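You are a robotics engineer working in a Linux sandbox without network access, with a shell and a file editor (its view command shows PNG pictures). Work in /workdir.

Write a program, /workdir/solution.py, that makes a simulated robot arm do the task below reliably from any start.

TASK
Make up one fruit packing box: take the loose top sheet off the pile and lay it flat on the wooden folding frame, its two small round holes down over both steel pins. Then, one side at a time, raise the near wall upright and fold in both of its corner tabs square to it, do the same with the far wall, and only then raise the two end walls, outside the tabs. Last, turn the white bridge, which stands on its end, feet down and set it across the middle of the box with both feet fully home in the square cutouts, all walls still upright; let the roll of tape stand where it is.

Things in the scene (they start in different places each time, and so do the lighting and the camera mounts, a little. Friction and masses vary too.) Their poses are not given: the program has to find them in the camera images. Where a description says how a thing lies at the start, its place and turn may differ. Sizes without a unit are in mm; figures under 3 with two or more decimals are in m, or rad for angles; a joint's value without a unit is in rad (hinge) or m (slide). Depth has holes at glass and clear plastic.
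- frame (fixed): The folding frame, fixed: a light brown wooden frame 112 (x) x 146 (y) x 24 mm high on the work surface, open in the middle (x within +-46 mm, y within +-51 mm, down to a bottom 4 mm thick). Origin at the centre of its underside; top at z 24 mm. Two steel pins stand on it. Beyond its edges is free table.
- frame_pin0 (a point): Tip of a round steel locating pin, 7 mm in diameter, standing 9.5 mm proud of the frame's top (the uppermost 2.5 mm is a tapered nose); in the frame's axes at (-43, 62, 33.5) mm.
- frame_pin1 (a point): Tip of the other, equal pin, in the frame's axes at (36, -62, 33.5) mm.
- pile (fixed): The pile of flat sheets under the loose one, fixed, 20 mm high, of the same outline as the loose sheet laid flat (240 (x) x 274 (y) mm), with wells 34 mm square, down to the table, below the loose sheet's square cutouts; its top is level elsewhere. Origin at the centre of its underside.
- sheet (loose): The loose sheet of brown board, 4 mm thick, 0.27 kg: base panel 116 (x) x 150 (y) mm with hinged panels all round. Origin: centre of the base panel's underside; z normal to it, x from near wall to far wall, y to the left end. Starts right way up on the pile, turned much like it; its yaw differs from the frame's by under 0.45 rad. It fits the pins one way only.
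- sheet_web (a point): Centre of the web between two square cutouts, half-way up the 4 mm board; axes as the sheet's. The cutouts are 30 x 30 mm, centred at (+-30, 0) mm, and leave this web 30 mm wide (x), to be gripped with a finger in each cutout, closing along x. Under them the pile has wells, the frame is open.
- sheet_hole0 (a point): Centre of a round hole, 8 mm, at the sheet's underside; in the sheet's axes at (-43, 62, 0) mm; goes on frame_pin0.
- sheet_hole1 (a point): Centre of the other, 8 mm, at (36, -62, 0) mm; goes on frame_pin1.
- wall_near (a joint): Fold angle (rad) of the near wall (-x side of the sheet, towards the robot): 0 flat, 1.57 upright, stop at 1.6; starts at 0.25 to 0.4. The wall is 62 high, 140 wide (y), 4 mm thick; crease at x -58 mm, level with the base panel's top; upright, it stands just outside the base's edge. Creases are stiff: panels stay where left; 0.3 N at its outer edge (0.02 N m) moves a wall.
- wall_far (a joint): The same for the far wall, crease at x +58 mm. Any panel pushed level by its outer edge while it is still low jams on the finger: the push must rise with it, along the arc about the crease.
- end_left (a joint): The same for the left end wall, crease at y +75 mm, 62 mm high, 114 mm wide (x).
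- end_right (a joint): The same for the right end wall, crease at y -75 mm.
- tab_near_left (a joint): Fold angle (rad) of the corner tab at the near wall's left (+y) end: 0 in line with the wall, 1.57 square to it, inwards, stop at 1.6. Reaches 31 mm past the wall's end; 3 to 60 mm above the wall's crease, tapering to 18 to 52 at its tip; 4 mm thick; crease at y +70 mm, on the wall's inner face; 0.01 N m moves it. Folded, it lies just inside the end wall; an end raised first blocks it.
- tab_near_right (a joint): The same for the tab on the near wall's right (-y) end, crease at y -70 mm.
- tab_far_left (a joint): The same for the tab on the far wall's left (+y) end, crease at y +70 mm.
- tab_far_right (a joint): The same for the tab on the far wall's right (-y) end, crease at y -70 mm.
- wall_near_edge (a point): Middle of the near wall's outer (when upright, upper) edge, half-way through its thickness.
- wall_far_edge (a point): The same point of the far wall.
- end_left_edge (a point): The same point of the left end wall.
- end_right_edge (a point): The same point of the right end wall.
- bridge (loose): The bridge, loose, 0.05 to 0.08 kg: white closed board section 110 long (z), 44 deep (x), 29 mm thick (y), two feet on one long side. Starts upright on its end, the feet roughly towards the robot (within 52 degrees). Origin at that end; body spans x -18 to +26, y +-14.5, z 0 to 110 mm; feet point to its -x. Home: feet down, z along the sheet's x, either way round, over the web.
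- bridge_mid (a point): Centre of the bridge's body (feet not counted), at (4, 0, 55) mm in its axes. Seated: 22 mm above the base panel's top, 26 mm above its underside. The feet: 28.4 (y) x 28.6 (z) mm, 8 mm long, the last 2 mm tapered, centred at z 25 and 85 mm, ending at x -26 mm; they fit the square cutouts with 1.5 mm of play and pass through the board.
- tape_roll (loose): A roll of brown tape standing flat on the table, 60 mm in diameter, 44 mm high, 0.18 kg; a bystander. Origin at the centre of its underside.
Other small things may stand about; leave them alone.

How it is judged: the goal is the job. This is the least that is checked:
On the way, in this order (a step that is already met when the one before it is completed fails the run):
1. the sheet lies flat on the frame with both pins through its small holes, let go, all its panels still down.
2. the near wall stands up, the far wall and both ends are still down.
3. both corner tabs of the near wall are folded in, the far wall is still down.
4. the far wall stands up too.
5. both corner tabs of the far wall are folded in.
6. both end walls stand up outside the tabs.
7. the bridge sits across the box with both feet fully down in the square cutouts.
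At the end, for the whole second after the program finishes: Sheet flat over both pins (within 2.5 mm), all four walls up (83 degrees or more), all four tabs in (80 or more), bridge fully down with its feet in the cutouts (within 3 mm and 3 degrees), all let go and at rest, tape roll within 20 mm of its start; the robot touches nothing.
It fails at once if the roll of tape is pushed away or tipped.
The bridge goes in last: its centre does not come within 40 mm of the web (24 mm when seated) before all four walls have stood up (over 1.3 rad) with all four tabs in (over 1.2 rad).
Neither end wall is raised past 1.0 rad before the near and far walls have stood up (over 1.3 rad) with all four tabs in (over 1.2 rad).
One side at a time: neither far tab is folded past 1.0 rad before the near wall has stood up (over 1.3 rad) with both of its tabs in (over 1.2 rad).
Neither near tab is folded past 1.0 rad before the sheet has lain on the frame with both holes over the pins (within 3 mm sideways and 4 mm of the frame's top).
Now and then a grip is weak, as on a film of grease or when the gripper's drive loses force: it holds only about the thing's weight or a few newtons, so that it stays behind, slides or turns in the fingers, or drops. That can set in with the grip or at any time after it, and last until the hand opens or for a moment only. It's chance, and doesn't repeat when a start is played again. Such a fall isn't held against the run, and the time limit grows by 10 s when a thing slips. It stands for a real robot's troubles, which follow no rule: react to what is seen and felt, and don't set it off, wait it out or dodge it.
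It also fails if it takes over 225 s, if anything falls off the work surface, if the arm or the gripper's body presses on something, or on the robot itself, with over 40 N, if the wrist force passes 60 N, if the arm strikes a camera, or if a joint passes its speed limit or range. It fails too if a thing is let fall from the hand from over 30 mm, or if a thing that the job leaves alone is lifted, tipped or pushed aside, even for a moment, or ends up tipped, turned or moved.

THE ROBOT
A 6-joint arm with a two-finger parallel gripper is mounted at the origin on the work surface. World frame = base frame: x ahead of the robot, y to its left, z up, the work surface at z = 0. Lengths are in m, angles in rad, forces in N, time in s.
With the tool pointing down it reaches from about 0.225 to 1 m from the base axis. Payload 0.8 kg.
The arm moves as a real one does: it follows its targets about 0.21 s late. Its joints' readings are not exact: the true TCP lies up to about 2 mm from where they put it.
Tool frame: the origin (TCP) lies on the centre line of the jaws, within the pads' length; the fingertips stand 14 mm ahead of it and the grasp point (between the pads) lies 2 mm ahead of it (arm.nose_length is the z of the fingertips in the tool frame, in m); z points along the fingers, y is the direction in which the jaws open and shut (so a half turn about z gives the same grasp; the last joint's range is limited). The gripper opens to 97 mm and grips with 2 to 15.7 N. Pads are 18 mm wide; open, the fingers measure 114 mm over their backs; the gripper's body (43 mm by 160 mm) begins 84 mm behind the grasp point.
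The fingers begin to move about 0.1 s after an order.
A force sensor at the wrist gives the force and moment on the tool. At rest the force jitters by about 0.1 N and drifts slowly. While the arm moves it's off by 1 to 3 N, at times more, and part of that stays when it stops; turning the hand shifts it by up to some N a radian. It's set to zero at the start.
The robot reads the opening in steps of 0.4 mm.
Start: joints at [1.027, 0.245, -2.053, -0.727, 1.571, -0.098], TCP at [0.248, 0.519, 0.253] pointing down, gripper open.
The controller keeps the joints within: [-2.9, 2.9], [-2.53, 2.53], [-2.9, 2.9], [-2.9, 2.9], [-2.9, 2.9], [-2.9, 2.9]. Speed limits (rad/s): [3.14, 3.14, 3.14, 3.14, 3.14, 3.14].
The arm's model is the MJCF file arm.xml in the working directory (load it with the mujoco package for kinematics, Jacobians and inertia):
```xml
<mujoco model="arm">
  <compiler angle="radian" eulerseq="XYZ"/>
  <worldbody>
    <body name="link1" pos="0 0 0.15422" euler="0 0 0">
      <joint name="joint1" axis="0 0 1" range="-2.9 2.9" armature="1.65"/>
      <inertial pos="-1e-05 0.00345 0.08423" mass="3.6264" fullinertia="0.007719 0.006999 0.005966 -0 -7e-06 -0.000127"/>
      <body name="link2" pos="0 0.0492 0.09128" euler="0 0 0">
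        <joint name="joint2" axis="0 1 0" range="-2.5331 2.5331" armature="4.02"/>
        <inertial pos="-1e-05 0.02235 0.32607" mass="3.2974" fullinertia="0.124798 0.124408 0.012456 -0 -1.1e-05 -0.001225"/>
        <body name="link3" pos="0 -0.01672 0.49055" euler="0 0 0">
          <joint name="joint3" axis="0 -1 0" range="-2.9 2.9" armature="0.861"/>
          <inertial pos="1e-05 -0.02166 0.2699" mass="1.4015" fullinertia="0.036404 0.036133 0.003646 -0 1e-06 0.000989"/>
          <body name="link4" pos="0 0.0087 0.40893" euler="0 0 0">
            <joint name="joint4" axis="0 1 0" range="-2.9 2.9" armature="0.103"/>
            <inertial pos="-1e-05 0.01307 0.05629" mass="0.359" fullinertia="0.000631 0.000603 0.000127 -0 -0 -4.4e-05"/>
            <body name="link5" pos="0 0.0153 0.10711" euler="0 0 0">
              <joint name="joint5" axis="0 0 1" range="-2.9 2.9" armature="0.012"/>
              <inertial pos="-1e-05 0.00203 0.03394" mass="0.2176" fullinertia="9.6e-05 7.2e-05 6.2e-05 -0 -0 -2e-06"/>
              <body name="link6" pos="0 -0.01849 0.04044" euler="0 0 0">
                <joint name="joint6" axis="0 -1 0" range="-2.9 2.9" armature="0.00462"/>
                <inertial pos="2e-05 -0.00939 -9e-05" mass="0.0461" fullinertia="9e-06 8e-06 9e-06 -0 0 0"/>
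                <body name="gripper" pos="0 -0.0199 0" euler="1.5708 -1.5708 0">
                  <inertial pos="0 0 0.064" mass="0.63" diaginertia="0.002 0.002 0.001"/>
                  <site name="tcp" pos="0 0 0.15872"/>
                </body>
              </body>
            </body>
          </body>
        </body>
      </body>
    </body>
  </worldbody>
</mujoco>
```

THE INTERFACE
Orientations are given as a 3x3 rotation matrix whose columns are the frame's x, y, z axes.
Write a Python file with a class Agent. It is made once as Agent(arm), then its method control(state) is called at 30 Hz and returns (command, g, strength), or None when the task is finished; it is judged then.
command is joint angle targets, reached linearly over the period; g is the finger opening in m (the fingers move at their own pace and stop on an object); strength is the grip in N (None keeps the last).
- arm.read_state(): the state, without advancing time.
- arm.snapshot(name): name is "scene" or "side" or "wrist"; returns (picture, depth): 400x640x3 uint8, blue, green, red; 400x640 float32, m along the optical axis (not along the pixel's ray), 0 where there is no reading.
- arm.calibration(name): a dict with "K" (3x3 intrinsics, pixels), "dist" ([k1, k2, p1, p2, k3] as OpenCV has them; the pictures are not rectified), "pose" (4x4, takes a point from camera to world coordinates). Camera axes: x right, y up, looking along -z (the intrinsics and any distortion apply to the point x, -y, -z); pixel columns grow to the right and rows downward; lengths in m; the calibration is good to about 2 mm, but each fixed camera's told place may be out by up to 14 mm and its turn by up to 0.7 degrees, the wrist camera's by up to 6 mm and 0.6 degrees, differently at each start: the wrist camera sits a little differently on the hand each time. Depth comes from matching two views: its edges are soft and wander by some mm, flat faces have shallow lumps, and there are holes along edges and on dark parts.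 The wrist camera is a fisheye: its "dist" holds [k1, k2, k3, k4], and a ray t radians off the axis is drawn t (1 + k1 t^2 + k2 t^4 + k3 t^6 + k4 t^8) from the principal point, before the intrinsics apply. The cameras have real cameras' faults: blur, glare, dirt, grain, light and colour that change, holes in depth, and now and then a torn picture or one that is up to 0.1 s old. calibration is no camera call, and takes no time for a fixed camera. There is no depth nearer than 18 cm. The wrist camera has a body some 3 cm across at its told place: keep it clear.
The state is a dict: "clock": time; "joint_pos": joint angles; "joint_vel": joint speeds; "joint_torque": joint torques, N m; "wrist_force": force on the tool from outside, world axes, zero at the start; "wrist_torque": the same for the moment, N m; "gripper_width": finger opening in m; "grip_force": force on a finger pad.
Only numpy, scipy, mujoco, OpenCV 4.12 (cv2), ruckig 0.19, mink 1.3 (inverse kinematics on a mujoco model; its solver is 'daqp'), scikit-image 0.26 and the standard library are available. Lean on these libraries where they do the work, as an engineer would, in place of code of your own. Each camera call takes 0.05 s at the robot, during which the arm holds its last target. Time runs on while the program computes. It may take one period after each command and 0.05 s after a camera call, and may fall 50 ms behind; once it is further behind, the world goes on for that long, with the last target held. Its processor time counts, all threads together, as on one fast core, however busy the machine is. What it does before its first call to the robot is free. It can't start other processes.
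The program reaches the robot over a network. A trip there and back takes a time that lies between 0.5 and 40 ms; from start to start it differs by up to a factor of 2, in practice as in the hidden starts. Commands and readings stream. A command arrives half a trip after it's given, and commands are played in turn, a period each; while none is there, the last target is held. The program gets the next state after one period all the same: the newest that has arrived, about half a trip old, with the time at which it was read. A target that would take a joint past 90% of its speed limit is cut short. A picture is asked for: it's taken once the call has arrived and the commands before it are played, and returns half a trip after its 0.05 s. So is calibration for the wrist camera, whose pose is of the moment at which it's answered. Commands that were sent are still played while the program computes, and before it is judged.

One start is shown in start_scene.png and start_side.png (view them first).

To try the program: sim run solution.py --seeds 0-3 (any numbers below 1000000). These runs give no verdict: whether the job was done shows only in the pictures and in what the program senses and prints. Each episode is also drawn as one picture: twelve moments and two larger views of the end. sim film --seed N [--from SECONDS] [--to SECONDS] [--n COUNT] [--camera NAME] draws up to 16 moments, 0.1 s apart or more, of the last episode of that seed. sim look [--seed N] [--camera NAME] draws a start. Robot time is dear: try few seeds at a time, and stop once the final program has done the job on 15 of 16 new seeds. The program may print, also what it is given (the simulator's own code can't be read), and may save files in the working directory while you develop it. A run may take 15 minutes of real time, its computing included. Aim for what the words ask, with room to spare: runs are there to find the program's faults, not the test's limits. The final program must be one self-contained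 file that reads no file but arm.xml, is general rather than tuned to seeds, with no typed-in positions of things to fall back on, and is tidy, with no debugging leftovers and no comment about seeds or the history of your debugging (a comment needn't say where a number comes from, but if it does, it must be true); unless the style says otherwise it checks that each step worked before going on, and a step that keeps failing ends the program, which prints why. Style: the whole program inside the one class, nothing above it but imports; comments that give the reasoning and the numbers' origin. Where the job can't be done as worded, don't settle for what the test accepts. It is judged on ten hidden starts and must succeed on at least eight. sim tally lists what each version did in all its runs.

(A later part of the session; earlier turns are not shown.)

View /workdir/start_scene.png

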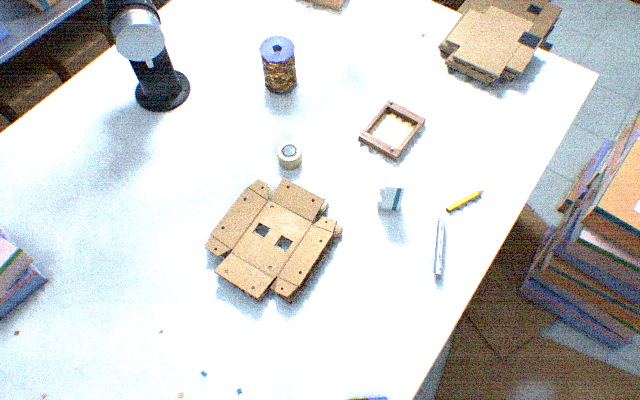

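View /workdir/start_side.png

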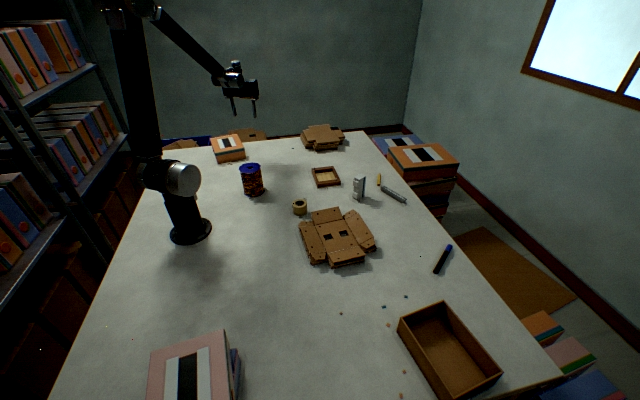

    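def depth(self, camera, shots):
        """Mean of a few depth pictures (noise and holes differ between them); NaN where none reads."""
        d = np.array([self.arm.snapshot(camera)[1] for _ in range(shots)])
        with np.errstate(invalid="ignore"):
            return d.sum(0) / (d > 0).sum(0, dtype=np.float32)

    @staticmethod
    def plane(points, bands):
        """(a, b, c) of the plane z = a x + b y + c that holds most points, by ever narrower bands."""
        A = np.c_[points[:, :2], np.ones(len(points))]
        fit = np.array([0, 0, np.median(points[:, 2])])
        for band in bands:
            near = abs(A @ fit - points[:, 2]) < band
            fit = np.linalg.lstsq(A[near], points[near, 2], rcond=None)[0]
        return fit

    def scene_points(self):
        """Scene camera's points within the arm's reach, levelled on the table, and those of things on it."""
        cal = self.arm.calibration("scene")
        d = self.depth("scene", 3)
        v, u = np.nonzero(d > 0)
        xy = cv2.undistortPoints(np.c_[u, v][None].astype(float), cal["K"], cal["dist"])[:, 0]
        P = self.out_of(cal["pose"], np.c_[xy, np.ones(len(u))] * d[v, u, None] * (1, -1, -1))
        # A soft depth edge leaves points in mid-air; real faces slope by under 7 mm a pixel.
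        real = np.hypot(*np.gradient(d))[v, u] < 0.007
        inside = (P[:, 0] > 0.1) & (P[:, 0] < 0.95) & (abs(P[:, 1]) < 0.6) & (P[:, 2] > -0.05)
        P, real = P[inside], real[inside]
        a, b, c = self.plane(P[::7], (0.015, 0.01, 0.006, 0.004))
        P[:, 2] -= a * P[:, 0] + b * P[:, 1] + c
        return P, P[real & (P[:, 2] > 0.008) & (P[:, 2] < 0.135)][::2]

    @staticmethod
    def locate(points, shape, half, yaws, cell):
        """(x, y, yaw) at which the height template shape(x, y) best matches the points."""
        low = points[:, :2].min(0) - half
        index = ((points[:, :2] - low) / cell).astype(int)
        n = int(half / cell)
        heights = np.full(index.max(0) + n + 2, -1, np.float32)
        np.maximum.at(heights, tuple(index.T), points[:, 2].astype(np.float32))
        heights = np.where(heights > -1, heights, cv2.medianBlur(heights, 3)).clip(0, None)
        X, Y = np.mgrid[-n:n + 1, -n:n + 1] * cell
        found = []
        for yaw in yaws:
            want = shape(np.cos(yaw) * X + np.sin(yaw) * Y, np.cos(yaw) * Y - np.sin(yaw) * X).astype(np.float32)
            mask = np.isfinite(want).astype(np.float32)
            cost = cv2.matchTemplate(heights, np.nan_to_num(want), cv2.TM_SQDIFF, mask=mask) / mask.sum()
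            best = np.unravel_index(cost.argmin(), cost.shape)
            found.append((cost.min(), *(low + (np.array(best) + n + 0.5) * cell), yaw))
        return np.array(min(found)[1:])

    # Height templates, each with a margin of bare table; NaN is "don't care".

    @staticmethod
    def frame_shape(x, y):
        x, y = abs(x), abs(y)
        h = np.where((x < 0.046) & (y < 0.051), 0.004, 0.024 * ((x < 0.056) & (y < 0.073)))
        return np.where((x < 0.08) & (y < 0.097), h, np.nan)

    @staticmethod
    def sheet_shape(x, y):
        """The sheet on the pile: base at 24 mm, panels sloping up at about 0.32 rad."""
        x, y = abs(x), abs(y)
        h = 0.024 + 0.33 * np.maximum(0, np.maximum(x - 0.058, (y - 0.075) * (x < 0.058)))
        h = h * (((x < 0.118) & (y < 0.1)) | ((x < 0.057) & (y < 0.135)))
        return np.where((x < 0.135) & (y < 0.15), h, np.nan)

    @staticmethod
    def post_shape(x, y):
        """The standing bridge at any turn: tall in the middle, and bare table just outside its corners."""
        r = np.hypot(x, y)
        return np.where(r < 0.016, 0.105, np.where(abs(r - 0.041) < 0.006, 0, np.nan))

    def survey(self):
        """Rough (x, y, yaw) of the frame, the sheet and the bridge. Near walls face the robot."""
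        points, self.things = self.scene_points()
        yaws = np.arange(-0.9, 0.91, 0.1)
        return (self.locate(points, self.frame_shape, 0.12, yaws, 0.005),
                self.locate(points, self.sheet_shape, 0.17, yaws, 0.005),
                self.locate(points, self.post_shape, 0.05, [0.0], 0.005))

    # ---------------------------------------------------------------- exact places, from the wrist camera

    def project(self, P):
        return cv2.fisheye.distortPoints((P[:, :2] / P[:, 2:])[None], self.K, self.dist)[0]

    def rays(self, pixels):
        xy = cv2.fisheye.undistortPoints(np.ascontiguousarray(pixels[None], float), self.K, self.dist)[0]
        return np.c_[xy, np.ones(len(xy))]

    def look(self, T):
        """Go to T and take a view: (hand pose, depth). It is taken again if the arm was not still."""
        yield from self.swing(T)
        yield from self.settle()
        for _ in range(3):
            yield from itertools.repeat(None, 3)  # a picture may be 0.1 s old
            before = self.state["joint_pos"]
            depth = self.depth("wrist", 4)
            after = self.arm.read_state()["joint_pos"]
            if np.abs(after - before).max() < 0.0006:
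                break
        return self.fk((before + after) / 2), depth

    def point_map(self, view, every=1):
        """World point of each pixel; NaN in holes and in the smeared fringe round the fingers."""
        hand, depth = view
        blind = cv2.morphologyEx(np.isnan(depth).astype(np.uint8), cv2.MORPH_OPEN, np.ones((9, 9)))
        depth = np.where(cv2.dilate(blind, np.ones((11, 11))), np.nan, depth)
        return self.out_of(hand @ self.mount, self.grid[::every, ::every] * depth[::every, ::every, None])

    def points(self, view, every=1):
        P = self.point_map(view, every)
        return P[np.isfinite(P[..., 2])]

    @staticmethod
    def solid(boxes, pitch):
        """Samples on boxes: rows of (part, point, normal) for faces, (part, point, both normals) for edges."""
        faces, edges, axis = [], [], np.eye(3)
        for part, lo, hi in boxes:
            lo, hi = np.array(lo) / 1e3, np.array(hi) / 1e3
            size = hi - lo

            def spaced(k, step):  # stays 3 mm from the ends, where the depth is blurred
                n = int(max(0, size[k] - 0.006) / step)
                return (lo[k] + hi[k]) / 2 + (np.arange(n + 1) - n / 2) * step

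            for i, j, k in ((0, 1, 2), (1, 2, 0), (2, 0, 1)):
                for si, ci in ((-1, lo[i]), (1, hi[i])):
                    if min(size[j], size[k]) > 0.007:
                        faces += [np.r_[part, ci * axis[i] + u * axis[j] + v * axis[k], si * axis[i]]
                                  for u in spaced(j, pitch) for v in spaced(k, pitch)]
                    if size[k] > 0.007:
                        edges += [np.r_[part, ci * axis[i] + cj * axis[j] + v * axis[k], si * axis[i], sj * axis[j]]
                                  for sj, cj in ((-1, lo[j]), (1, hi[j])) for v in spaced(k, 0.003)]
        return np.array(faces), np.array(edges)

    @staticmethod
    def in_view(samples, to_camera):
        """Samples inside the field of view, with their parts' rotations, places and sight lines in the camera."""
        M = to_camera[samples[:, 0].astype(int)]
        P = np.einsum("nij,nj->ni", M[:, :3, :3], samples[:, 1:4]) + M[:, :3, 3]
        ok = (P[:, 2] > 0.05) & (np.hypot(P[:, 0], P[:, 1]) < 1.1 * P[:, 2])
        return samples[ok], M[ok, :3, :3], P[ok], P[ok] / np.linalg.norm(P[ok], axis=1, keepdims=True)

    @staticmethod
    def read(image, pixels):
        return ndimage.map_coordinates(image, [pixels[..., 1], pixels[..., 0]], order=1, cval=np.nan)

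    # Both matchers give rows of (part, model point, normal, point seen by the camera, is an edge):
    # the seen point belongs on the plane through the model point. Faces met at under 20 degrees
    # (cosine 0.35) are left out, since blur spoils their depth.

    def match_faces(self, faces, to_camera, depth, reach):
        faces, R, P, sight = self.in_view(faces, to_camera)
        if not len(faces):
            return np.zeros((0, 11))
        normal = np.einsum("nij,nj->ni", R, faces[:, 4:7])
        seen = P * (self.read(depth, self.project(P)) / P[:, 2])[:, None]
        ok = ((normal * sight).sum(1) < -0.35) & (abs(((seen - P) * normal).sum(1)) < reach)
        return np.c_[faces, seen, np.zeros(len(faces))][ok]

    def match_outline(self, edges, to_camera, image, reach, held):
        """Finds the step across each outline edge: in depth, or, if held, in the mask of read pixels."""
        edges, R, P, sight = self.in_view(edges, to_camera)
        a, b = (np.einsum("nij,nj->ni", R, edges[:, k:k + 3]) for k in (4, 7))
        facing_a, facing_b = (a * sight).sum(1), (b * sight).sum(1)
        ok = (np.minimum(facing_a, facing_b) < -0.35) & (np.maximum(facing_a, facing_b) > 0)
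        if not ok.any():
            return np.zeros((0, 11))
        edges, R, P = edges[ok], R[ok], P[ok]
        normal = a[ok] * abs(facing_b[ok, None]) + b[ok] * abs(facing_a[ok, None])  # square to edge and sight
        normal /= np.linalg.norm(normal, axis=1, keepdims=True)
        pixels = self.project(P)
        outward = self.project(P + 1e-3 * normal) - pixels
        outward /= np.linalg.norm(outward, axis=1, keepdims=True)
        half = int(reach * self.K[0, 0] / np.median(P[:, 2])) + 4
        along = np.arange(-half, half + 1)
        d = self.read(image, pixels[:, None] + along[:, None] * outward[:, None])
        if held:
            d = P[:, 2:] + 0.05 * d
        # A step is blurred over about 6 pixels. Take the steepest that starts at the edge's own depth.
        slope = np.nan_to_num(d[:, 4:-2] - d[:, 2:-4]) * (abs(d[:, :-6] - P[:, 2:]) < reach + 0.003)
        first = slope.argmax(1)
        window = np.take_along_axis(d, first[:, None] + np.arange(7), 1)
        step = window[:, -1] - window[:, 0]
        ok = (step > 0.01) & (slope.max(1) > 0.4 * step) & np.isfinite(window).all(1)
        if not ok.any():
            return np.zeros((0, 11))
        # The area under the blurred step puts it to a fraction of a pixel.
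        at = along[first[ok] + 6] - np.trapezoid((window[ok] - window[ok, :1]) / step[ok, None], axis=1)
        seen = self.rays(pixels[ok] + at[:, None] * outward[ok]) * P[ok, 2:]
        return np.c_[edges[ok, :4], np.einsum("nji,nj->ni", R[ok], normal[ok]), seen, np.ones(len(at))]

    def fit(self, solid, layout, spread, views, reaches, held=False):
        """Robust fit of a solid to views, matching anew within each of the shrinking reaches.

        layout(x) gives the parts' poses and the camera mount; spread is the likely size of each x.
        One more unknown is how much too fat outlines look. Returns x and the numbers of face and
        edge samples per view that end up within 1.5 mm.
        """
        spread = np.r_[spread, 0.0003]
        x = np.zeros(len(spread))
        hands = np.array([hand for hand, _ in views])
        for reach in reaches:
            parts, mount = layout(x)
            found = []
            for hand, image in views:
                to_camera = np.linalg.inv(hand @ mount) @ parts
                rows = self.match_outline(solid[1], to_camera, image, reach, held)
                found.append(rows if held else np.r_[rows, self.match_faces(solid[0], to_camera, image, reach)])
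            view = np.repeat(np.arange(len(views)), [len(rows) for rows in found])
            rows = np.vstack(found)
            part, edge = rows[:, 0].astype(int), rows[:, 10]

            def misfit(x):
                parts, mount = layout(x)
                M = (np.linalg.inv(parts)[None] @ (hands @ mount)[:, None])[view, part]
                P = np.einsum("nij,nj->ni", M[:, :3, :3], rows[:, 7:10]) + M[:, :3, 3]
                return np.r_[(((P - rows[:, 1:4]) * rows[:, 4:7]).sum(1) - edge * x[-1]) / 0.001, x / spread]

            result = optimize.least_squares(misfit, x, x_scale=spread, loss="soft_l1", max_nfev=6)
            x = result.x
        good = abs(result.fun[:len(rows)]) < 1.5
        return x, (good & (edge == 0)).sum() / len(views), (good & (edge == 1)).sum() / len(views)

    def calibrate(self, rough):
        """Finds the frame and the camera's true mount together.

        The told mount may be 6 mm out, and the holes have only 0.5 mm of play on the pins. Views with
        the hand turned show the sideways error, and one with it leaning shows the error along the
        fingers. It leans towards the robot: leaning away drops the forearm towards the table.
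        """
        cal = self.arm.calibration("wrist")
        self.K, self.dist = cal["K"], np.asarray(cal["dist"], float)
        self.grid = self.rays(np.mgrid[:400, :640][::-1].reshape(2, -1).T).reshape(400, 640, 3)
        # Camera axes are OpenCV's from here on.
        told = self.mount = np.linalg.inv(self.hand()) @ cal["pose"] @ np.diag([1.0, -1, -1, 1])

        guess = self.pose((*rough[:2], 0), rough[2])
        yield from self.swing(guess @ self.down((0, 0, 0.25), np.pi / 2))
        views = [(yield from self.look(guess @ self.down((0, 0, 0.15), np.pi / 2)))]
        points = self.points(views[0], 2)
        points = points[np.abs(self.into(guess, points)[:, :2]).max(1) < 0.12]
        x, y, yaw = self.locate(points, self.frame_shape, 0.12, rough[2] + np.arange(-0.15, 0.16, 0.05), 0.003)
        guess = self.pose((x, y, 0), yaw)
        for T in (self.down((0, 0.02, 0.12), -np.pi / 2), self.down((0.06, 0, 0.13), 0, 0.6),
                  self.down((-0.02, 0, 0.12))):
            views.append((yield from self.look(guess @ T)))

        def layout(x):
            return (guess @ self.nudge(x))[None], told @ self.nudge(x[6:])

        spread = [0.02, 0.02, 0.002, 0.01, 0.01, 0.1] + [0.004] * 3 + [0.007] * 3
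        x, _, edges = self.fit(self.frame_solid, layout, spread, views, (0.015, 0.012, 0.006, 0.003, 0.003))
        if edges < 70:  # of about 150 on a good fit
            raise self.Failure("the frame is not where the scene camera showed it")
        (self.frame,), self.mount = layout(x)
        self.seat = self.frame @ self.pose((0, 0, 0.024))

    def in_hand(self, solid, parts, hold, enough):
        """The hand's true pose in the held thing's axes, or None if that cannot be made out.

        The thing is nearer than the depth's 18 cm, so it shows as a sharp blank against the table.
        Flat pads leave it free only to slide along them and to pivot about the jaws' axis.
        """
        mask = np.isfinite(self.depth("wrist", 3)).astype(np.float32)
        view = np.eye(4), cv2.GaussianBlur(cv2.medianBlur(mask, 5), (0, 0), 1.0)
        held = np.linalg.inv(hold) @ parts
        tries = []
        for slide, pivot in itertools.product((0, 0.008), (0, -0.15, 0.15)):
            def layout(x):
                return self.nudge((x[0], x[1], slide + x[2], 0, pivot + x[3], x[4])) @ held, self.mount

            x, _, edges = self.fit(solid, layout, [0.004, 0.0002, 0.003, 0.05, 0.002], [view],
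                                   (0.01, 0.006, 0.003, 0.002), held=True)
            tries.append((edges, np.linalg.inv(layout(x)[0][0])))
            if edges >= enough and np.abs(x[:3]).max() < 0.003 and abs(x[3]) < 0.05:
                break
        edges, hold = max(tries, key=lambda t: t[0])
        return hold if edges >= enough else None

    # ---------------------------------------------------------------- the sheet

    def panels(self, angles):
        """Poses of the base and the four walls in the sheet's axes."""
        return np.array([np.eye(4)] + [c @ self.nudge((0, 0, 0, 0, -a, 0)) for c, a in zip(self.creases, angles)])

    def fit_sheet(self, guess, view, reaches):
        """The sheet's pose, its walls' angles, and whether the view bears them out."""
        def layout(x):
            return guess @ self.nudge(x) @ self.panels(self.walls + x[6:10]), self.mount

        x, faces, edges = self.fit(self.sheet_solid, layout, [0.02, 0.02, 0.01] + [0.1] * 3 + [0.2] * 4,
                                   [view], reaches)
        # The flat sheet gives about 680 face and 200 edge samples.
        return guess @ self.nudge(x), self.walls + x[6:10], faces > 450 and edges > 80

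    def spot_sheet(self, view, xy, yaw):
        """Pose of the sheet near (xy, yaw), lying level or propped on something; None if not found."""
        points = self.points(view, 2)
        points = points[np.linalg.norm(points[:, :2] - xy, axis=1) < 0.22]
        for shift in ((0, 0), (0, 0.05), (0, -0.05), (0.05, 0), (-0.05, 0)):
            guess = self.pose((*(xy + shift), 0), yaw)
            for _ in range(2):  # level on the base panel, find the outline, and once more from there
                base = points[np.linalg.norm(points[:, :2] - guess[:2, 3], axis=1) < 0.055]
                if len(base) < 100:
                    break
                a, b, c = self.plane(base, (0.015, 0.008, 0.004, 0.002))
                up = np.array([-a, -b, 1]) / np.linalg.norm([a, b, 1])
                left = np.cross(up, guess[:3, 0])
                top = np.r_[guess[:2, 3], guess[:2, 3] @ (a, b) + c]
                level = self.axes(top - 0.024 * up, left / np.linalg.norm(left), up)
                x, y, turn = self.locate(self.into(level, points), self.sheet_shape, 0.17,
                                         np.arange(-0.3, 0.31, 0.06), 0.004)
                guess = level @ self.pose((x, y, 0.02), turn)
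            sheet, walls, good = self.fit_sheet(guess, view, (0.02, 0.015, 0.008, 0.004, 0.003))
            if good:
                self.walls = walls
                return sheet
        return None

    def find_sheet(self, xy, yaw, height):
        """Looks for the sheet from the given height, and again from close by unless it is on the pins."""
        self.opening = self.OPEN
        yield from self.rise(self.HOVER)
        for z in (height, 0.26):
            view = yield from self.look(self.down((*xy, z), yaw + np.pi / 2))
            sheet = self.spot_sheet(view, xy, yaw)
            if sheet is not None:
                break
        else:
            raise self.Failure("the sheet is not to be found")
        if not self.on_pins(sheet):
            view = yield from self.look(sheet @ self.down((0, -0.015, 0.125), np.pi / 2))
            closer, walls, good = self.fit_sheet(sheet, view, (0.006, 0.004, 0.003))
            if good:
                sheet, self.walls = closer, walls
        return sheet, view

    def on_pins(self, sheet):
        """Both holes within 1.5 mm of the pins' feet: the play is 0.5 mm, and a pin is 9.5 mm high."""
        holes = np.array([(-0.043, 0.062, 0), (0.036, -0.062, 0)])
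        off = self.into(self.seat, self.out_of(sheet, holes)) - holes
        return np.abs(off).max() < 0.0015 and sheet[:3, 2] @ self.seat[:3, 2] > np.cos(0.02)

    def web_grip(self, sheet, view):
        """Where to shut on the web, (x, y) in the sheet's axes, and how far under it the fingertips may go.

        The sheet lies some mm off the pile's wells, so the pile shows as a ledge in the cutouts and
        would stop a finger. The jaws then shut over the pile's web and slide the sheet there.
        """
        eye = self.into(sheet, (view[0] @ self.mount)[:3, 3])
        P = self.into(sheet, self.points(view))
        deep = P[P[:, 2] < -0.008]
        x, y, _ = (eye + (deep - eye) * (eye[2] / (eye[2] - deep[:, 2:]))).T  # where those rays pass the sheet
        wells = [(abs(x - side) < 0.017) & (abs(y) < 0.017) for side in (-0.03, 0.03)]
        ledge = middle = 0.0
        if all(well.sum() > 200 and np.ptp(y[well]) > 0.019 and np.ptp(x[well]) > 0.015 for well in wells):
            ledge = np.percentile(x[wells[0]], 98) + np.percentile(x[wells[1]], 2)
            middle = np.mean(np.percentile(y[wells[0] | wells[1]], (2, 98)))
        # The highest thing under either finger; a fallen sheet may have no room beneath it at all.
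        under = [P[(abs(P[:, 0] - ledge / 2 - side) < 0.005) & (abs(P[:, 1] - middle) < 0.007), 2]
                 for side in (-0.03, 0.03)]
        floor = max(np.percentile(z, 80) if len(z) else 0.0 for z in under)
        room = np.clip(-floor - 0.003, -0.0003, 0.014)
        # The pile's uneven layers make the ledge look wider: by touch, the offset is 0.8 of it.
        return 0.8 * ledge * (room > 0), middle * (room > 0), room

    def route(self, start):
        """Level sheet poses from start to the seat. They bend round the bridge, which a fall would topple."""
        tall = self.things[(self.things[:, 2] > 0.07) & (self.from_bridge(self.things) > 0.03)]
        tall = np.r_[tall, self.out_of(self.bridge, self.BRIDGE_CORNERS)]
        a, b = (np.r_[T[:2, 3], self.heading(T)] for T in (start, self.seat))

        def room(x, y, yaw):  # the outline is two crossed rectangles
            p = np.abs(self.into(self.pose((x, y, 0), yaw), tall)[:, :2])
            return min(np.linalg.norm((p - half).clip(0), axis=1).min() for half in ((0.12, 0.101), (0.057, 0.137)))

        s = np.linspace(0, 1, 21)[:, None]
        bow = np.array([b[1] - a[1], a[0] - b[0], 0]) / max(np.hypot(*(b - a)[:2]), 0.3) * np.sin(np.pi * s)
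        need = max(min(0.02, 0.8 * room(*a), 0.8 * room(*b)), 0.006)
        for swerve in sorted(np.arange(-0.16, 0.161, 0.02), key=abs):
            path = a + s * (b - a) + swerve * bow
            if min(room(*p) for p in path) > need:
                return [self.pose((x, y, self.CARRY), yaw) for x, y, yaw in path]
        return [self.pose((x, y, self.HOVER), yaw) for x, y, yaw in a + s * (b - a)]  # over the top instead

    def move_sheet(self, sheet, view):
        """One try at taking the sheet to the pins. Returns where to look for it afterwards."""
        x, y, room = self.web_grip(sheet, view)
        hold = self.down((0, y, self.arm.nose_length - room), np.pi / 2)
        enter = sheet @ self.pose((0.6 * x, 0, 0)) @ hold  # the middle of what is open in the cutouts
        self.opening = 0.051  # puts the 8.5 mm fingers in the middle of the cutouts
        yield from self.glide([enter @ self.pose((0, 0, -0.009 - room))], 0.2)
        yield from self.settle(0.001)
        yield from self.push([enter], 0.02 if room > 0.01 else 0.008, 5)
        yield from self.push([self.fk(self.q) @ self.pose((0, 0.4 * x, 0))], 0.03, 8)
        yield from self.fingers(0)
        hold[2, 3] = self.into(sheet, self.hand()[:3, 3])[2]

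        sheet = sheet @ self.pose((x, 0, 0))
        path = self.route(sheet)
        if not (yield from self.glide([path[0] @ hold], 0.15, self.lost)):
            return sheet
        if not (yield from self.glide([T @ hold for T in path], 0.25, self.lost)) \
                or not (yield from self.settle(0.002, self.lost)):
            return self.hand() @ np.linalg.inv(hold)

        seen = self.in_hand(self.sheet_solid, self.panels(self.walls), hold, 35)
        if seen is None:  # it hangs askew: set it down by feel, and take it afresh
            yield from self.push([self.raised(self.seat @ hold, 0.01)], 0.03, 6)
        else:
            goal = self.seat @ seen
            yield from self.glide([self.raised(goal, 0.03)], 0.15)
            yield from self.line_up(goal, 0.013)  # 3.5 mm above the pins
            if not self.lost():
                yield from self.push([goal], 0.015, 7)
        if not self.lost():
            yield from self.fingers(0.045)
        return self.seat

    def lay_sheet(self, xy, yaw):
        sheet, view = yield from self.find_sheet(xy, yaw, 0.19)
        for _ in range(5):
            left = yield from self.move_sheet(sheet, view)
            height = 0.2 if self.lost() else 0.165
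            yield from self.rise(self.CARRY)
            sheet, view = yield from self.find_sheet(left[:2, 3], self.heading(left), height)
            if self.on_pins(sheet):
                return
        raise self.Failure("the sheet would not go down over the pins")

    # ---------------------------------------------------------------- folding

    def inspect(self):
        """Measures the fold angles from above, by where the panels' rims are about their creases."""
        yield from self.rise(self.HOVER)
        self.box_view = yield from self.look(self.seat @ self.down((-0.045, 0, 0.135)))
        points = self.into(self.seat, self.points(self.box_view))
        points = points[(np.abs(points[:, :2]).max(1) < 0.15) & (points[:, 2] > 0.01)]
        for wall, crease in enumerate(self.creases):
            out, along, up = self.into(crease, points).T
            # The middle of the wall is left out for the bridge, the ends for the tabs.
            rim = (abs(abs(along) - 0.033) < 0.013) & (abs(np.hypot(out, up) - 0.0615) < 0.0025) & (out > -0.02)
            if rim.sum() > 30:  # the far wall is out of the picture while it is down
                angle = np.median(np.arctan2(up, out)[rim])
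                self.walls[wall] = angle + 0.025 * (angle > 1)  # upright, the rim lies outside the inner face
        for wall, end in itertools.product((self.NEAR, self.FAR), (-1, 1)):
            up, along, inward = self.into(self.creases[wall] @ self.pose(pitch=-self.walls[wall]), points).T
            out = end * along - 0.07
            r, turn = np.hypot(out, inward), np.arctan2(inward, out)
            # A tab's upper edge falls from 60 to 52 mm over its 31 mm; its middle is 2 mm off the face.
            rim = (abs(r - 0.022) < 0.008) & (abs(up - 0.06 + r * 8 / 31) < 0.003) & (abs(turn - 0.6) < 1.3)
            self.tabs[wall, end] = np.median(turn[rim] + 0.002 / r[rim]) if rim.sum() > 10 else 0.0

    def stroke(self, poses, speed, away):
        """Comes down to the first pose with shut fingers, pushes through the rest, backs off and goes up."""
        self.opening = 0
        yield from self.rise(self.HOVER)
        yield from self.swing(self.at_height(poses[0], self.HOVER))
        yield from self.glide([self.raised(poses[0], 0.012)], 0.2, accel=0.8)
        yield from self.push(poses, speed, 10)
        clear = self.fk(self.q)
        clear[:3, 3] += 0.008 * away
        yield from self.glide([clear], 0.1)
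        yield from self.rise(self.HOVER)

    def push_wall(self, wall, goal):
        """Carries the wall's outer edge round its arc on the side of the fingers.

        They lean in under the edge, and at first rise a little faster than it, so friction lifts
        and cannot jam. More lean would bring the forearm near what stands behind the near wall.
        """
        lean = 0.22
        crease = self.seat @ self.creases[wall]
        # An end wall is pushed off centre, to keep the gripper's body from the bridge.
        along = -0.025 * np.sign(self.into(crease, self.bridge[:3, 3])[1]) * (wall in (self.LEFT, self.RIGHT))
        from_tip = self.down(lean=lean) @ self.pose((self.PAD, 0, -self.arm.nose_length))
        if wall in (self.NEAR, self.RIGHT):  # the same hand turn serves two opposite walls
            from_tip = from_tip @ self.pose(yaw=np.pi)
        poses = []
        for a in np.linspace(self.walls[wall] - 0.08, goal, 24):
            edge = 0.062 * np.array([np.cos(a), np.sin(a)]) + 0.004 * np.array([np.sin(a), -np.cos(a)])
            overlap = np.interp(a, (0.2, 0.7, 1.2), (0.011, 0.007, 0.012))
            slope = max(a, np.pi / 2 - lean)  # the tip lies down the finger or, later, down the wall
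            x, z = edge - overlap * np.array([np.cos(slope), np.sin(slope)])
            poses.append(crease @ self.pose((x, along, z)) @ from_tip)
        outside = poses[0].copy()
        outside[:3, 3] += 0.008 * crease[:3, 0]
        yield from self.stroke([outside, *poses], 0.06, crease[:3, 0])

    def push_tab(self, wall, end, goal):
        """Takes a corner of the fingertips round the tab's crease.

        The corner leads, far out and low (where the tab spans 15 to 54 mm), so that the push has
        less moment about the wall's crease than the 0.02 N m that moves the wall.
        """
        lean, radius, height = 0.15, 0.025, 0.024
        crease = self.seat @ self.creases[wall]
        from_tip = self.pose(roll=-end * lean) @ self.down(lean=lean) \
            @ self.pose((self.PAD, -end * self.BACK, -self.arm.nose_length))
        if wall == self.NEAR:
            from_tip = from_tip @ self.pose(yaw=np.pi)
        root = height * np.cos(self.walls[wall])
        poses = []
        for a in np.linspace(min(self.tabs[wall, end], 1.2) - 0.35, goal, 20):
            out, inward = radius * np.cos(a) + 0.004 * np.sin(a), radius * np.sin(a) - 0.004 * np.cos(a)
            poses.append(crease @ self.pose((root - inward, end * (0.07 + out), height)) @ from_tip)
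        yield from self.stroke(poses, 0.04, end * crease[:3, 1])

    def raise_walls(self, walls):
        """Aims just short of square: the stop at 1.6 would tip the sheet, and the bridge needs the room."""
        for attempt in range(4):
            low = [wall for wall in walls if self.walls[wall] < 1.49]  # 85 degrees
            if not low:
                return
            if attempt == 3:
                raise self.Failure(f"the {self.NAMES[low[0]]} would not stand up")
            for wall in low:
                yield from self.push_wall(wall, 1.535 + 0.025 * attempt)
            yield from self.inspect()

    def fold_tabs(self, wall):
        for attempt in range(4):
            out = [end for end in (-1, 1) if self.tabs[wall, end] < 1.48]  # 85 degrees
            if not out:
                return
            if attempt == 3:
                raise self.Failure(f"a tab of the {self.NAMES[wall]} would not fold in")
            for end in out:
                yield from self.push_tab(wall, end, 1.555 + 0.05 * attempt)
            yield from self.inspect()

    # ---------------------------------------------------------------- the bridge

    def from_bridge(self, points):
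        """Distance of points from the bridge as last seen."""
        p = self.into(self.bridge, points)
        return np.linalg.norm(p - p.clip(self.BRIDGE_CORNERS[0], self.BRIDGE_CORNERS[-1]), axis=1)

    def bridge_guesses(self, view):
        """Poses of the bridge that would explain a flat patch of the size of one of its faces."""
        P = self.point_map(view, 2)
        bend = sum(np.linalg.norm(np.roll(P, 2, k) + np.roll(P, -2, k) - 2 * P, axis=2) for k in (0, 1))
        labels, _ = ndimage.label((bend < 0.006) & (P[..., 2] > 0.015) & (P[..., 2] < 0.16))
        ex, ey, ez = np.eye(3)
        # Length, width, middle, outward normal and lengthwise axis of the back, a side, an end, a sole.
        faces = ((0.11, 0.029, (0.026, 0, 0.055), ex, [ez]),
                 (0.11, 0.049, (0.001, 0.0145, 0.055), ey, [ez, -ez]),
                 (0.044, 0.029, (0.004, 0, 0.11), ez, [ex, -ex]),
                 (0.027, 0.027, (-0.026, 0, 0.025), -ex, [ez, -ez, ey, -ey]))
        for label in np.nonzero(np.bincount(labels.ravel())[1:] > 40)[0] + 1:
            patch = P[labels == label]
            middle = patch.mean(0)
            basis = np.linalg.eigh(np.cov(patch.T))[1].T[::-1]
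            normal = basis[2] * np.sign(basis[2, 2])
            corners = cv2.boxPoints(cv2.minAreaRect(((patch - middle) @ basis[:2].T).astype(np.float32)))
            short, long = sorted(np.diff(corners[:3], axis=0) @ basis[:2], key=np.linalg.norm)
            size = np.linalg.norm([long, short], axis=1) + 0.007  # blur eats into the patch all round
            seen = self.axes(middle + corners.mean(0) @ basis[:2], long / np.linalg.norm(long), normal)
            for length, width, centre, outward, ways in faces:
                if normal[2] > 0.5 and abs(size[0] / length - 1) < 0.25 and abs(size[1] - width) < 0.009:
                    yield from (seen @ np.linalg.inv(self.axes(centre, way, outward)) for way in ways)

    def spot_bridge(self, view):
        """The best supported pose of the bridge in a view, however it lies; None if there is none."""
        best, most = None, 0
        for guess in self.bridge_guesses(view):
            centred = guess @ self.pose(self.BRIDGE_MID)

            def layout(x):
                return (centred @ self.nudge(x) @ self.pose(-self.BRIDGE_MID))[None], self.mount

            x, faces, edges = self.fit(self.bridge_solid, layout, [0.01] * 3 + [0.1] * 3, [view],
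                                       (0.008, 0.004, 0.002))
            pose = layout(x)[0][0]
            # It cannot reach into the table, and its smallest face, an end, has 60 samples.
            if self.out_of(pose, self.BRIDGE_CORNERS)[:, 2].min() > -0.008 and faces >= 50 and edges >= 8 \
                    and faces + edges > most:
                best, most = pose, faces + edges
        return best

    def find_bridge(self, xy):
        """Sets self.bridge from a view straight above it, searching round xy if need be."""
        def above(xy):
            return self.pose((*xy, 0), np.arctan2(xy[1], xy[0])) @ self.down((-0.05, 0, 0.2))

        self.opening = self.OPEN
        yield from self.rise(0.2)
        for shift in ((0, 0), (0.1, 0), (0, 0.15), (-0.1, 0), (0, -0.15)):
            spot = xy + shift
            for _ in range(2):
                bridge = self.spot_bridge((yield from self.look(above(spot))))
                if bridge is None:
                    break
                self.bridge, aimed, spot = bridge, spot, self.out_of(bridge, self.BRIDGE_MID)[:2]
                if np.linalg.norm(spot - aimed) < 0.04:
                    return
        raise self.Failure("the bridge is not to be found")

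    def reachable(self, T, opening):
        """Joints for hand pose T, or None if it is out of reach or the hand would touch something there."""
        p = np.abs(self.into(T, self.things) - (0, 0, self.arm.nose_length))
        behind = self.into(T, self.things)[:, 2] < self.arm.nose_length
        fingers = (p[:, 0] < 0.012) & (p[:, 1] < opening / 2 + 0.01) & (p[:, 2] < 0.1)
        body = (p[:, 0] < 0.028) & (p[:, 1] < 0.086) & (p[:, 2] > 0.09)  # the given size and 6 mm to spare
        camera = np.linalg.norm(self.things - (T @ self.mount)[:3, 3], axis=1) < 0.024
        if ((fingers | body) & behind | camera).sum() > 2:
            return None
        q = self.solve(T)
        # The forearm's end has to stay above the clutter, which is up to 0.13 m tall.
        return q if q is not None and self.config.data.body("link4").xpos[2] > 0.18 else None

    def free_spot(self):
        """The place on the table nearest the bridge with room to turn it: 63 mm half diagonal, and 30."""
        xy = self.out_of(self.bridge, self.BRIDGE_MID)[:2]
        spots = xy + np.mgrid[-25:26, -25:26].reshape(2, -1).T * 0.01
        spots = spots[abs(np.linalg.norm(spots, axis=1) - 0.58) < 0.17]  # where the hand can lean freely
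        room = cKDTree(self.things[:, :2]).query(spots, distance_upper_bound=0.1)[0]
        return spots[np.argmax(room.clip(0, 0.093) - 0.05 * np.linalg.norm(spots - xy, axis=1))]

    def resting(self, top, xy, yaw):
        """Pose of the bridge on the table at xy, with its axis `top` pointing up."""
        T = self.pose((*xy, 0), yaw) @ np.linalg.inv(self.axes(self.BRIDGE_MID, np.roll(top, 1), top))
        return self.raised(T, -self.out_of(T, self.BRIDGE_CORNERS)[:, 2].min())

    def plan_turn(self):
        """(hold, jaw opening, resting pose) for one move that brings the bridge nearer to feet down.

        The hand leans one way to take it and the other way to put it down, which makes a quarter
        turn. From its end it goes onto its feet; from its back or side, after a fall, onto its end.
        If no such move is clear, it is only carried to the free spot.
        """
        ex, ey, ez = np.eye(3)
        k = np.abs(self.bridge[2, :3]).argmax()
        top = np.eye(3)[k] * np.sign(self.bridge[2, k])
        jaws = ex if k == 1 else ey
        turns = [ex] if k == 2 else [] if top[0] > 0 else [ez, -ez]
        spot = self.free_spot()
        for new_tops in (turns, [top]):
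            plans = []
            for new_top, flip in itertools.product(new_tops, (1, -1)):
                if new_top @ top:
                    grasp, width = self.BRIDGE_MID + top * (0.008, 0.003, 0.035)[k], 0.044 if k == 1 else 0.029
                elif k == 1:  # on its side: between the back and the sole of the foot that goes up
                    grasp, width = (0, 0, 0.055) + 0.03 * new_top + 0.006 * top, 0.052
                else:
                    grasp, width = self.BRIDGE_MID + 0.005 * (top + new_top), 0.029
                # A lean of 40 degrees at the taking keeps the camera above the box's walls.
                pointing = -(np.cos(0.7) * top + np.sin(0.7) * new_top)
                hold = self.axes(grasp, flip * jaws, pointing / np.linalg.norm(pointing))
                opening = width + 0.02
                start = self.reachable(self.bridge @ hold, opening)
                for yaw in np.arange(12) * np.pi / 6 if start is not None else ():
                    rest = self.resting(new_top, spot, yaw)
                    end = self.reachable(rest @ hold, opening)
                    if end is not None:
                        # Little joint travel; stood on end, the feet should face the robot.
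                        cost = 0.2 * np.abs(end - start).max() - abs(new_top[2]) * rest[:2, 0] @ spot * 5
                        plans.append((cost, hold, opening, rest))
            if plans:
                return min(plans, key=lambda plan: plan[0])[1:]
        raise self.Failure("there is no room to take hold of the bridge")

    def take_bridge(self, hold, opening):
        grasp = self.bridge @ hold
        self.opening = opening
        back = max(0.06, (0.16 - grasp[2, 3]) / -grasp[2, 2])  # start above everything
        yield from self.swing(grasp @ self.pose((0, 0, -back)))
        yield from self.glide([grasp @ self.pose((0, 0, -0.045))], 0.2)
        yield from self.push([grasp], 0.06, 8)
        yield from self.fingers(0)

    def carry_bridge(self, goal, height):
        """Lifts, then turns and moves the hand to above goal; False if the bridge was lost on the way."""
        start = self.fk(self.q)
        height = max(height, start[2, 3] + 0.02)
        a, b = (np.r_[T[:2, 3], Rotation.from_matrix(T[:3, :3] * (1, -1, -1)).as_euler("ZYX")] for T in (start, goal))
        # Of the two ways round, take the one that keeps the last joint within its range.
        dq = self.solve(goal) - self.q
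        b[2] = a[2] + dq[0] - dq[5] + self.wrap(b[2] - a[2] - dq[0] + dq[5])
        path = [self.pose((x, y, height), yaw, pitch, roll + np.pi) for x, y, yaw, pitch, roll in np.linspace(a, b, 12)]
        return (yield from self.glide(path[:1], 0.15, self.lost)) and (yield from self.glide(path, 0.22, self.lost))

    def put_down(self, goal, opening):
        """Lowers the bridge onto the table by feel (it may have shifted in the fingers) and lets go."""
        yield from self.settle(0.01)
        if (yield from self.push([self.raised(goal, 0.006)], 0.05, 5)):
            yield from self.push([self.raised(goal, -0.002)], 0.012, 3)
        yield from self.fingers(opening)
        yield from self.glide([self.fk(self.q) @ self.pose((0, 0, -0.06))], 0.2)

    def turn_bridge(self):
        """One regrip on the table. Returns where to look for the bridge afterwards."""
        hold, opening, rest = self.plan_turn()
        yield from self.take_bridge(hold, opening)
        goal = rest @ hold
        # Turned on the spot it need only clear the pile; otherwise it has to clear the box as well.
        low = np.linalg.norm(goal[:2, 3] - self.hand()[:2, 3]) < 0.08
        lever = np.linalg.norm(hold[:3, 3] - self.BRIDGE_MID)
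        if not (yield from self.carry_bridge(goal, (0.093 if low else 0.165) + lever)):
            return self.hand()[:2, 3]
        yield from self.put_down(goal, opening)
        return self.out_of(rest, self.BRIDGE_MID)[:2]

    def insert_bridge(self, home):
        """One try at setting the feet-down bridge into the box. Returns where to look for it afterwards."""
        ex, ey, _ = np.eye(3)
        hold = self.axes((0.012, 0, 0.055), -ey, -ex)  # from straight above, 14 mm below its back
        ways = [(abs(q[5]), k) for k, bridge in enumerate((self.bridge, self.bridge @ self.end_for_end))
                if (q := self.reachable(bridge @ hold, 0.045)) is not None]
        if not ways:
            return (yield from self.turn_bridge())
        if min(ways)[1]:
            self.bridge = self.bridge @ self.end_for_end
        yield from self.take_bridge(hold, 0.045)
        if not (yield from self.carry_bridge(home @ hold, 0.145)):  # the feet 17 mm above the walls
            return self.hand()[:2, 3]

        for _ in range(3):
            if not (yield from self.settle(0.002, self.lost)):
                return self.hand()[:2, 3]
            seen = self.in_hand(self.bridge_solid, np.eye(4)[None], hold, 14)
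            if seen is None or np.linalg.norm(self.gap(hold, seen)[3:]) > 0.25:
                break
            hold = seen
            goal = home @ hold
            yield from self.line_up(goal, 0.068)  # body 6 mm above the walls
            if (yield from self.push([self.raised(goal, 0.011)], 0.04, 4)) and not self.lost():
                yield from self.push([self.raised(goal, -0.001)], 0.012, 7)
            if self.lost():
                return home[:2, 3]
            if self.hand()[2, 3] < goal[2, 3] + 0.012:  # inside the walls, so it is safe to let go
                yield from self.fingers(0.045)
                return self.out_of(home, self.BRIDGE_MID)[:2]
            yield from self.glide([self.at_height(goal, 0.145)], 0.1)

        # It sits badly in the fingers: back to the table, which levels it, for a fresh grip.
        spot = self.free_spot()
        goal = self.resting(ex, spot, np.arctan2(spot[1], spot[0])) @ self.axes((0.012, 0, 0.055), -ey, -ex)
        goal = self.down(goal[:3, 3], np.arctan2(spot[1], spot[0]))
        if (yield from self.carry_bridge(goal, 0.17)):
            yield from self.put_down(goal, 0.045)
        return self.hand()[:2, 3]

    def seat_bridge(self):
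        # The sheet has some play on the pins, so aim at its cutouts as they were last seen.
        sheet, _, _ = self.fit_sheet(self.seat, self.box_view, (0.003, 0.002))
        if not self.on_pins(sheet):
            raise self.Failure("the box has come off the pins")
        x, y, _, _, _, yaw = self.gap(self.seat, sheet)
        home = self.seat @ self.pose((x, y, 0), yaw) @ self.pose((0.055, 0, 0.022), pitch=-np.pi / 2)

        # What to keep clear of: the table as it is now, and the box, which the hand hides from the scene camera.
        things = self.scene_points()[1] + self.scene_shift
        things = things[np.abs(self.into(self.seat, things)[:, :2]).max(1) > 0.11]
        panel = np.array(list(itertools.product(np.arange(0, 0.063, 0.0062), np.arange(-0.06, 0.061, 0.005), [-0.002])))
        box = [self.out_of(self.seat @ T, panel) for T in self.panels(self.walls)[1:]]
        yield from self.find_bridge(self.out_of(self.bridge, self.BRIDGE_MID)[:2])
        self.things = np.vstack([things[self.from_bridge(things) > 0.025], *box])

        for _ in range(8):
            if self.bridge[2, 0] > 0.8:
                xy = yield from self.insert_bridge(home)
            else:
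                xy = yield from self.turn_bridge()
            yield from self.find_bridge(xy)
            # Home, either way round: a foot caught on the board leaves it 6 to 8 mm high.
            for bridge in (self.bridge, self.bridge @ self.end_for_end):
                off = self.gap(home @ self.pose(self.BRIDGE_MID), bridge @ self.pose(self.BRIDGE_MID))
                if abs(off[0]) < 0.0015 and np.abs(off[1:3]).max() < 0.003 and np.abs(off[3:]).max() < 0.04:
                    return
        raise self.Failure("the bridge would not go home")
E
cat > dev/wrap.py <<'E'


import pickle, os, time, inspect
_Base = Agent
class Agent(_Base):
    def __init__(s, arm):
        super().__init__(arm); s.log=[]; s.shots=[]; s.phase=''; s.t_phase=0; s.count={}; np.set_printoptions(precision=1,suppress=True,linewidth=200)
    def note(s,*a): print(f"{s.state['clock']:6.1f}",*a)
    def depth(s,name,n):
        d=super().depth(name,n); s.shots.append((s.state['clock'],name,s.state['joint_pos'],(np.nan_to_num(d)*2e4).clip(0,65535).astype('u2'))); return d
    def fit(s,*a,**k):
        r=super().fit(*a,**k); s.lastfit=r; return r
    def calibrate(s,r):
        yield from super().calibrate(r); s.note('frame',s.frame[:3,3]*1e3,round(s.heading(s.frame),2),'mount',s.lastfit[0][6:12]*1e3,s.lastfit[1:])
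    def in_hand(s,a,b,h,e):
        r=super().in_hand(a,b,h,e); s.note('in_hand',None if r is None else s.gap(h,r)*1e3,s.lastfit[2]); return r
    def web_grip(s,*a):
        r=super().web_grip(*a); s.note('web',np.array(r)*1e3); return r
    def find_sheet(s,*a):
        r=yield from super().find_sheet(*a); s.note('sheet',s.gap(s.seat,r[0])*1e3,np.degrees(s.walls),s.lastfit[1:]); return r
    def find_bridge(s,*a):
        yield from super().find_bridge(*a); s.note('bridge',s.into(s.seat,s.out_of(s.bridge,s.BRIDGE_MID))*1e3,'up(deg)',np.degrees(np.arcsin(s.bridge[2,:3].clip(-1,1))))
    def inspect(s):
        yield from super().inspect(); s.note('walls',np.degrees(s.walls),'tabs',np.degrees(list(s.tabs.values())))
    def line_up(s,g,h):
        yield from super().line_up(g,h); s.note('line_up miss',(s.hand()-s.raised(g,h))[:3,3]*1e3); s.mark('lined')
    def push(s,p,v,l):
        r=yield from super().push(p,v,l)
        if not r: s.note('push stopped',v,l,(s.hand()-p[-1])[:3,3]*1e3)
        return r
    def route(s,a):
        r=super().route(a); s.note('route z',r[0][2,3],'bow',((r[10]-(r[0]+r[20])/2)[:2,3])*1e3); s.mark('sheet'); return r
    def take_bridge(s,h,o):
        yield from super().take_bridge(h,o); s.note('took',round(s.state['gripper_width']*1e3,1),'lean',round(np.degrees(np.arccos(min(1,-s.hand()[2,2])))),'q6',round(s.q[5],2)); s.mark('bridge')
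    def mark(s,p): s.count[p]=s.count.get(p,0)+1; s.phase=(p,s.count[p]); s.t_phase=s.state['clock']
    def fault(s,r): return r
    def control(s,st):
        try: r=super().control(st)
        except Exception: s.dump(); raise
        if len(s.log) and s.opening==0:
            if s.log[-1][19]>=.025>st['gripper_width'] and max(x[20] for x in s.log[-8:])>1: s.note('LOST')
            if s.log[-1][20]>12>st['grip_force'] : s.note('weak',st['grip_force'],st['gripper_width'])
        s.log.append(np.r_[st['clock'],st['joint_pos'],s.q,st['wrist_force'],st['wrist_torque'],st['gripper_width'],st['grip_force'],s.opening])
        if r is None: s.dump(); return r
        return s.fault(r)
    def dump(s):
        f=getattr(s,'frame',np.eye(4)); name=f"dev/data/r_{f[0,3]*1e3:.0f}_{f[1,3]*1e3:.0f}.pkl"; print(name)
        pickle.dump(dict(log=np.array(s.log),shots=s.shots,scene=s.arm.calibration('scene'),**{k:getattr(s,k,None) for k in ('frame','mount','K','dist','bridge','seat','things')}),open(name,'wb'))
E
cd dev; cat > t.py <<'E'
from L import *
np.set_printoptions(precision=1)
for n in ('554_273','556_-241'):
    o,a,V=load(n)
    f=a.fit
    def g(*x,**k):
        r=f(*x,**k); print('   fit',r[0][:6]*1e3,r[1:]); return r
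    a.fit=g
    for i in (4,-4,-3,-1):
        t=time.time(); B=a.spot_bridge(V[i]); print(i,None if B is None else (a.into(a.seat,a.out_of(B,a.BRIDGE_MID))*1e3,B[2,:3],B[0,:3]),time.time()-t)
    for i in (5,8):
        t=time.time(); S=a.spot_sheet(V[i],V[i][0][:2,3]+.01,a.heading(V[i][0])-np.pi/2); print(a.gap(a.seat,S)*1e3,time.time()-t)
    print(np.array(a.web_grip(a.spot_sheet(V[5],V[5][0][:2,3],a.heading(V[5][0])-np.pi/2),V[6]))*1e3)
    a.walls[:]=1.56; S,w,_=a.fit_sheet(a.seat,V[-5],(.003,.002)); print(np.degrees(w))
    print('hold',a.seat[:3,:3].T@(a.seat@a.pose((0.055, 0, 0.022), pitch=-np.pi / 2)@a.axes((0.012, 0, 0.055), np.array([0,-1,0]), np.array([-1,0,0])))[:3,:3])
E
OMP_NUM_THREADS=1 python t.py
```

```text
   fit [ -0.5  -0.7  -0.  -12.3   3.   20.9] (np.float64(60.0), np.float64(25.0))
   fit [ 0.   0.3 -0.   4.8  7.3 14.2] (np.float64(66.0), np.float64(33.0))
   fit [ -3.6  -1.6   1.7  -1.3 -40.3 228.1] (np.float64(300.0), np.float64(18.0))
   fit [  -2.4   -1.6   -1.7    1.6  -41.1 -224.2] (np.float64(299.0), np.float64(18.0))
   fit [ -0.    1.5  -6.6 258.4   0.7   0.1] (np.float64(18.0), np.float64(0.0))
   fit [  -0.3   -1.8   -5.7 -353.4   51.5   -5.7] (np.float64(12.0), np.float64(0.0))
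4 (array([  0.8, -51.6, -14.1]), array([ 0.,  1., -0.]), array([ 0.2, -0. , -1. ])) 0.08694601058959961
   fit [ -0.   -0.6  -0.  -10.2  -4.8 -12.7] (np.float64(48.0), np.float64(14.0))
   fit [  0.1   0.2   0.    2.1   7.  -22.5] (np.float64(65.0), np.float64(44.0))
-4 (array([  64.7, -292. ,   31.6]), array([-0.,  0.,  1.]), array([ 0.9, -0.3,  0. ])) 0.03046131134033203
   fit [-0.   0.2 -0.5 10.8 -0.7  0.1] (np.float64(162.0), np.float64(83.0))
   fit [ -4.5   0.3   0.  -15.   -3.8 -71.4] (np.float64(45.0), np.float64(0.0))
   fit [ 4.6 -0.   0.1 19.9 -0.4 -5.4] (np.float64(44.0), np.float64(0.0))
-3 (array([  87.4, -316.1,    6.5]), array([ 1.,  0., -0.]), array([-0. ,  1. , -0.1])) 0.04484105110168457
   fit [-0.   0.5 -1.   3.7  0.6  3.9] (np.float64(162.0), np.float64(70.0))
-1 (array([ 0.1, -0.8, 26.1]), array([1., 0., 0.]), array([ 0. , -0.1, -1. ])) 0.02019643783569336
   fit [  2.5  -1.8   0.1  -1.2  -0.8 -10.5] (np.float64(694.0), np.float64(183.0))
[-132.2 -458.2   -2.7   -3.6   -0.5 -165.7] 0.10828399658203125
   fit [ 1.  -1.4 -0.   0.3 -0.5 -0.8] (np.float64(681.0), np.float64(229.0))
[-0.1  0.1  0.1 -1.9  0.5 -0.9] 0.10876893997192383
   fit [ -0.3  -2.2   0.1  -1.4  -0.5 -10.5] (np.float64(694.0), np.float64(183.0))
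[ 5.3 -0.1 14. ]
   fit [-0.1  0.1  0.2 -0.7  1.3 -1.1] (np.float64(286.0), np.float64(110.0))
[91.2 88.1 87.9 87.8]
hold [[ 1. -0. -0.]
 [ 0. -1.  0.]
 [-0.  0. -1.]]
   fit [-0.4  0.8  0.1 -3.7  2.2 -6.3] (np.float64(60.0), np.float64(19.0))
   fit [ 0.2 -0.9  0.1  1.5  0.1 -5. ] (np.float64(66.0), np.float64(21.0))
4 (array([111.6, 300.7,  30.6]), array([-0.,  0.,  1.]), array([ 1. ,  0.2, -0. ])) 0.036084651947021484
   fit [-0.5  0.4 -0.  -6.4 -1.7  8.3] (np.float64(60.0), np.float64(21.0))
   fit [ 0.3 -0.4 -0.   6.   4.4  8.9] (np.float64(66.0), np.float64(24.0))
   fit [-0.   0.5  0.  21.   0.8 -2.1] (np.float64(93.0), np.float64(0.0))
-4 (array([111.4, 300.8,  30.6]), array([-0.,  0.,  1.]), array([1. , 0.2, 0. ])) 0.04808926582336426
   fit [-0.  -0.1 -1.1  0.9  0.6  1.4] (np.float64(162.0), np.float64(82.0))
   fit [ -0.4   1.   -4.8  38.3  12.1 329.4] (np.float64(52.0), np.float64(7.0))
-3 (array([132.5, 273.9,   5.5]), array([ 1., -0., -0.]), array([-0. , -1. , -0.1])) 0.03582906723022461
   fit [ 0.   0.3 -0.7 -6.5  1.   0. ] (np.float64(162.0), np.float64(76.0))
   fit [  0.6  -0.7   0.4 -55.9  -9.4 111.7] (np.float64(207.0), np.float64(10.0))
-1 (array([-0.6,  1. , 26.2]), array([ 1., -0., -0.]), array([-0. ,  0.2, -1. ])) 0.03810715675354004
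   fit [ 0.8 -2.7  0.  -0.7 -1.5 22.6] (np.float64(695.0), np.float64(208.0))
[-114.6  410.8   -4.1   -0.2    1.7 -126.9] 0.10754632949829102
   fit [-0.5 -3.3  0.1 -0.2 -1.4  0.3] (np.float64(689.0), np.float64(222.0))
[-0.4  0.4  0.1 -0.2  0.2  0.3] 0.10764861106872559
   fit [-0.7 -2.1  0.  -0.6 -1.4 22.6] (np.float64(695.0), np.float64(208.0))
[-1.7  0.8 14. ]
   fit [-0.4  0.1  0.2 -0.7  0.8 -2.8] (np.float64(365.0), np.float64(146.0))
[89.3 86.9 87.9 87.6]
hold [[ 1.  0. -0.]
 [-0. -1. -0.]
 [-0. -0. -1.]]
```

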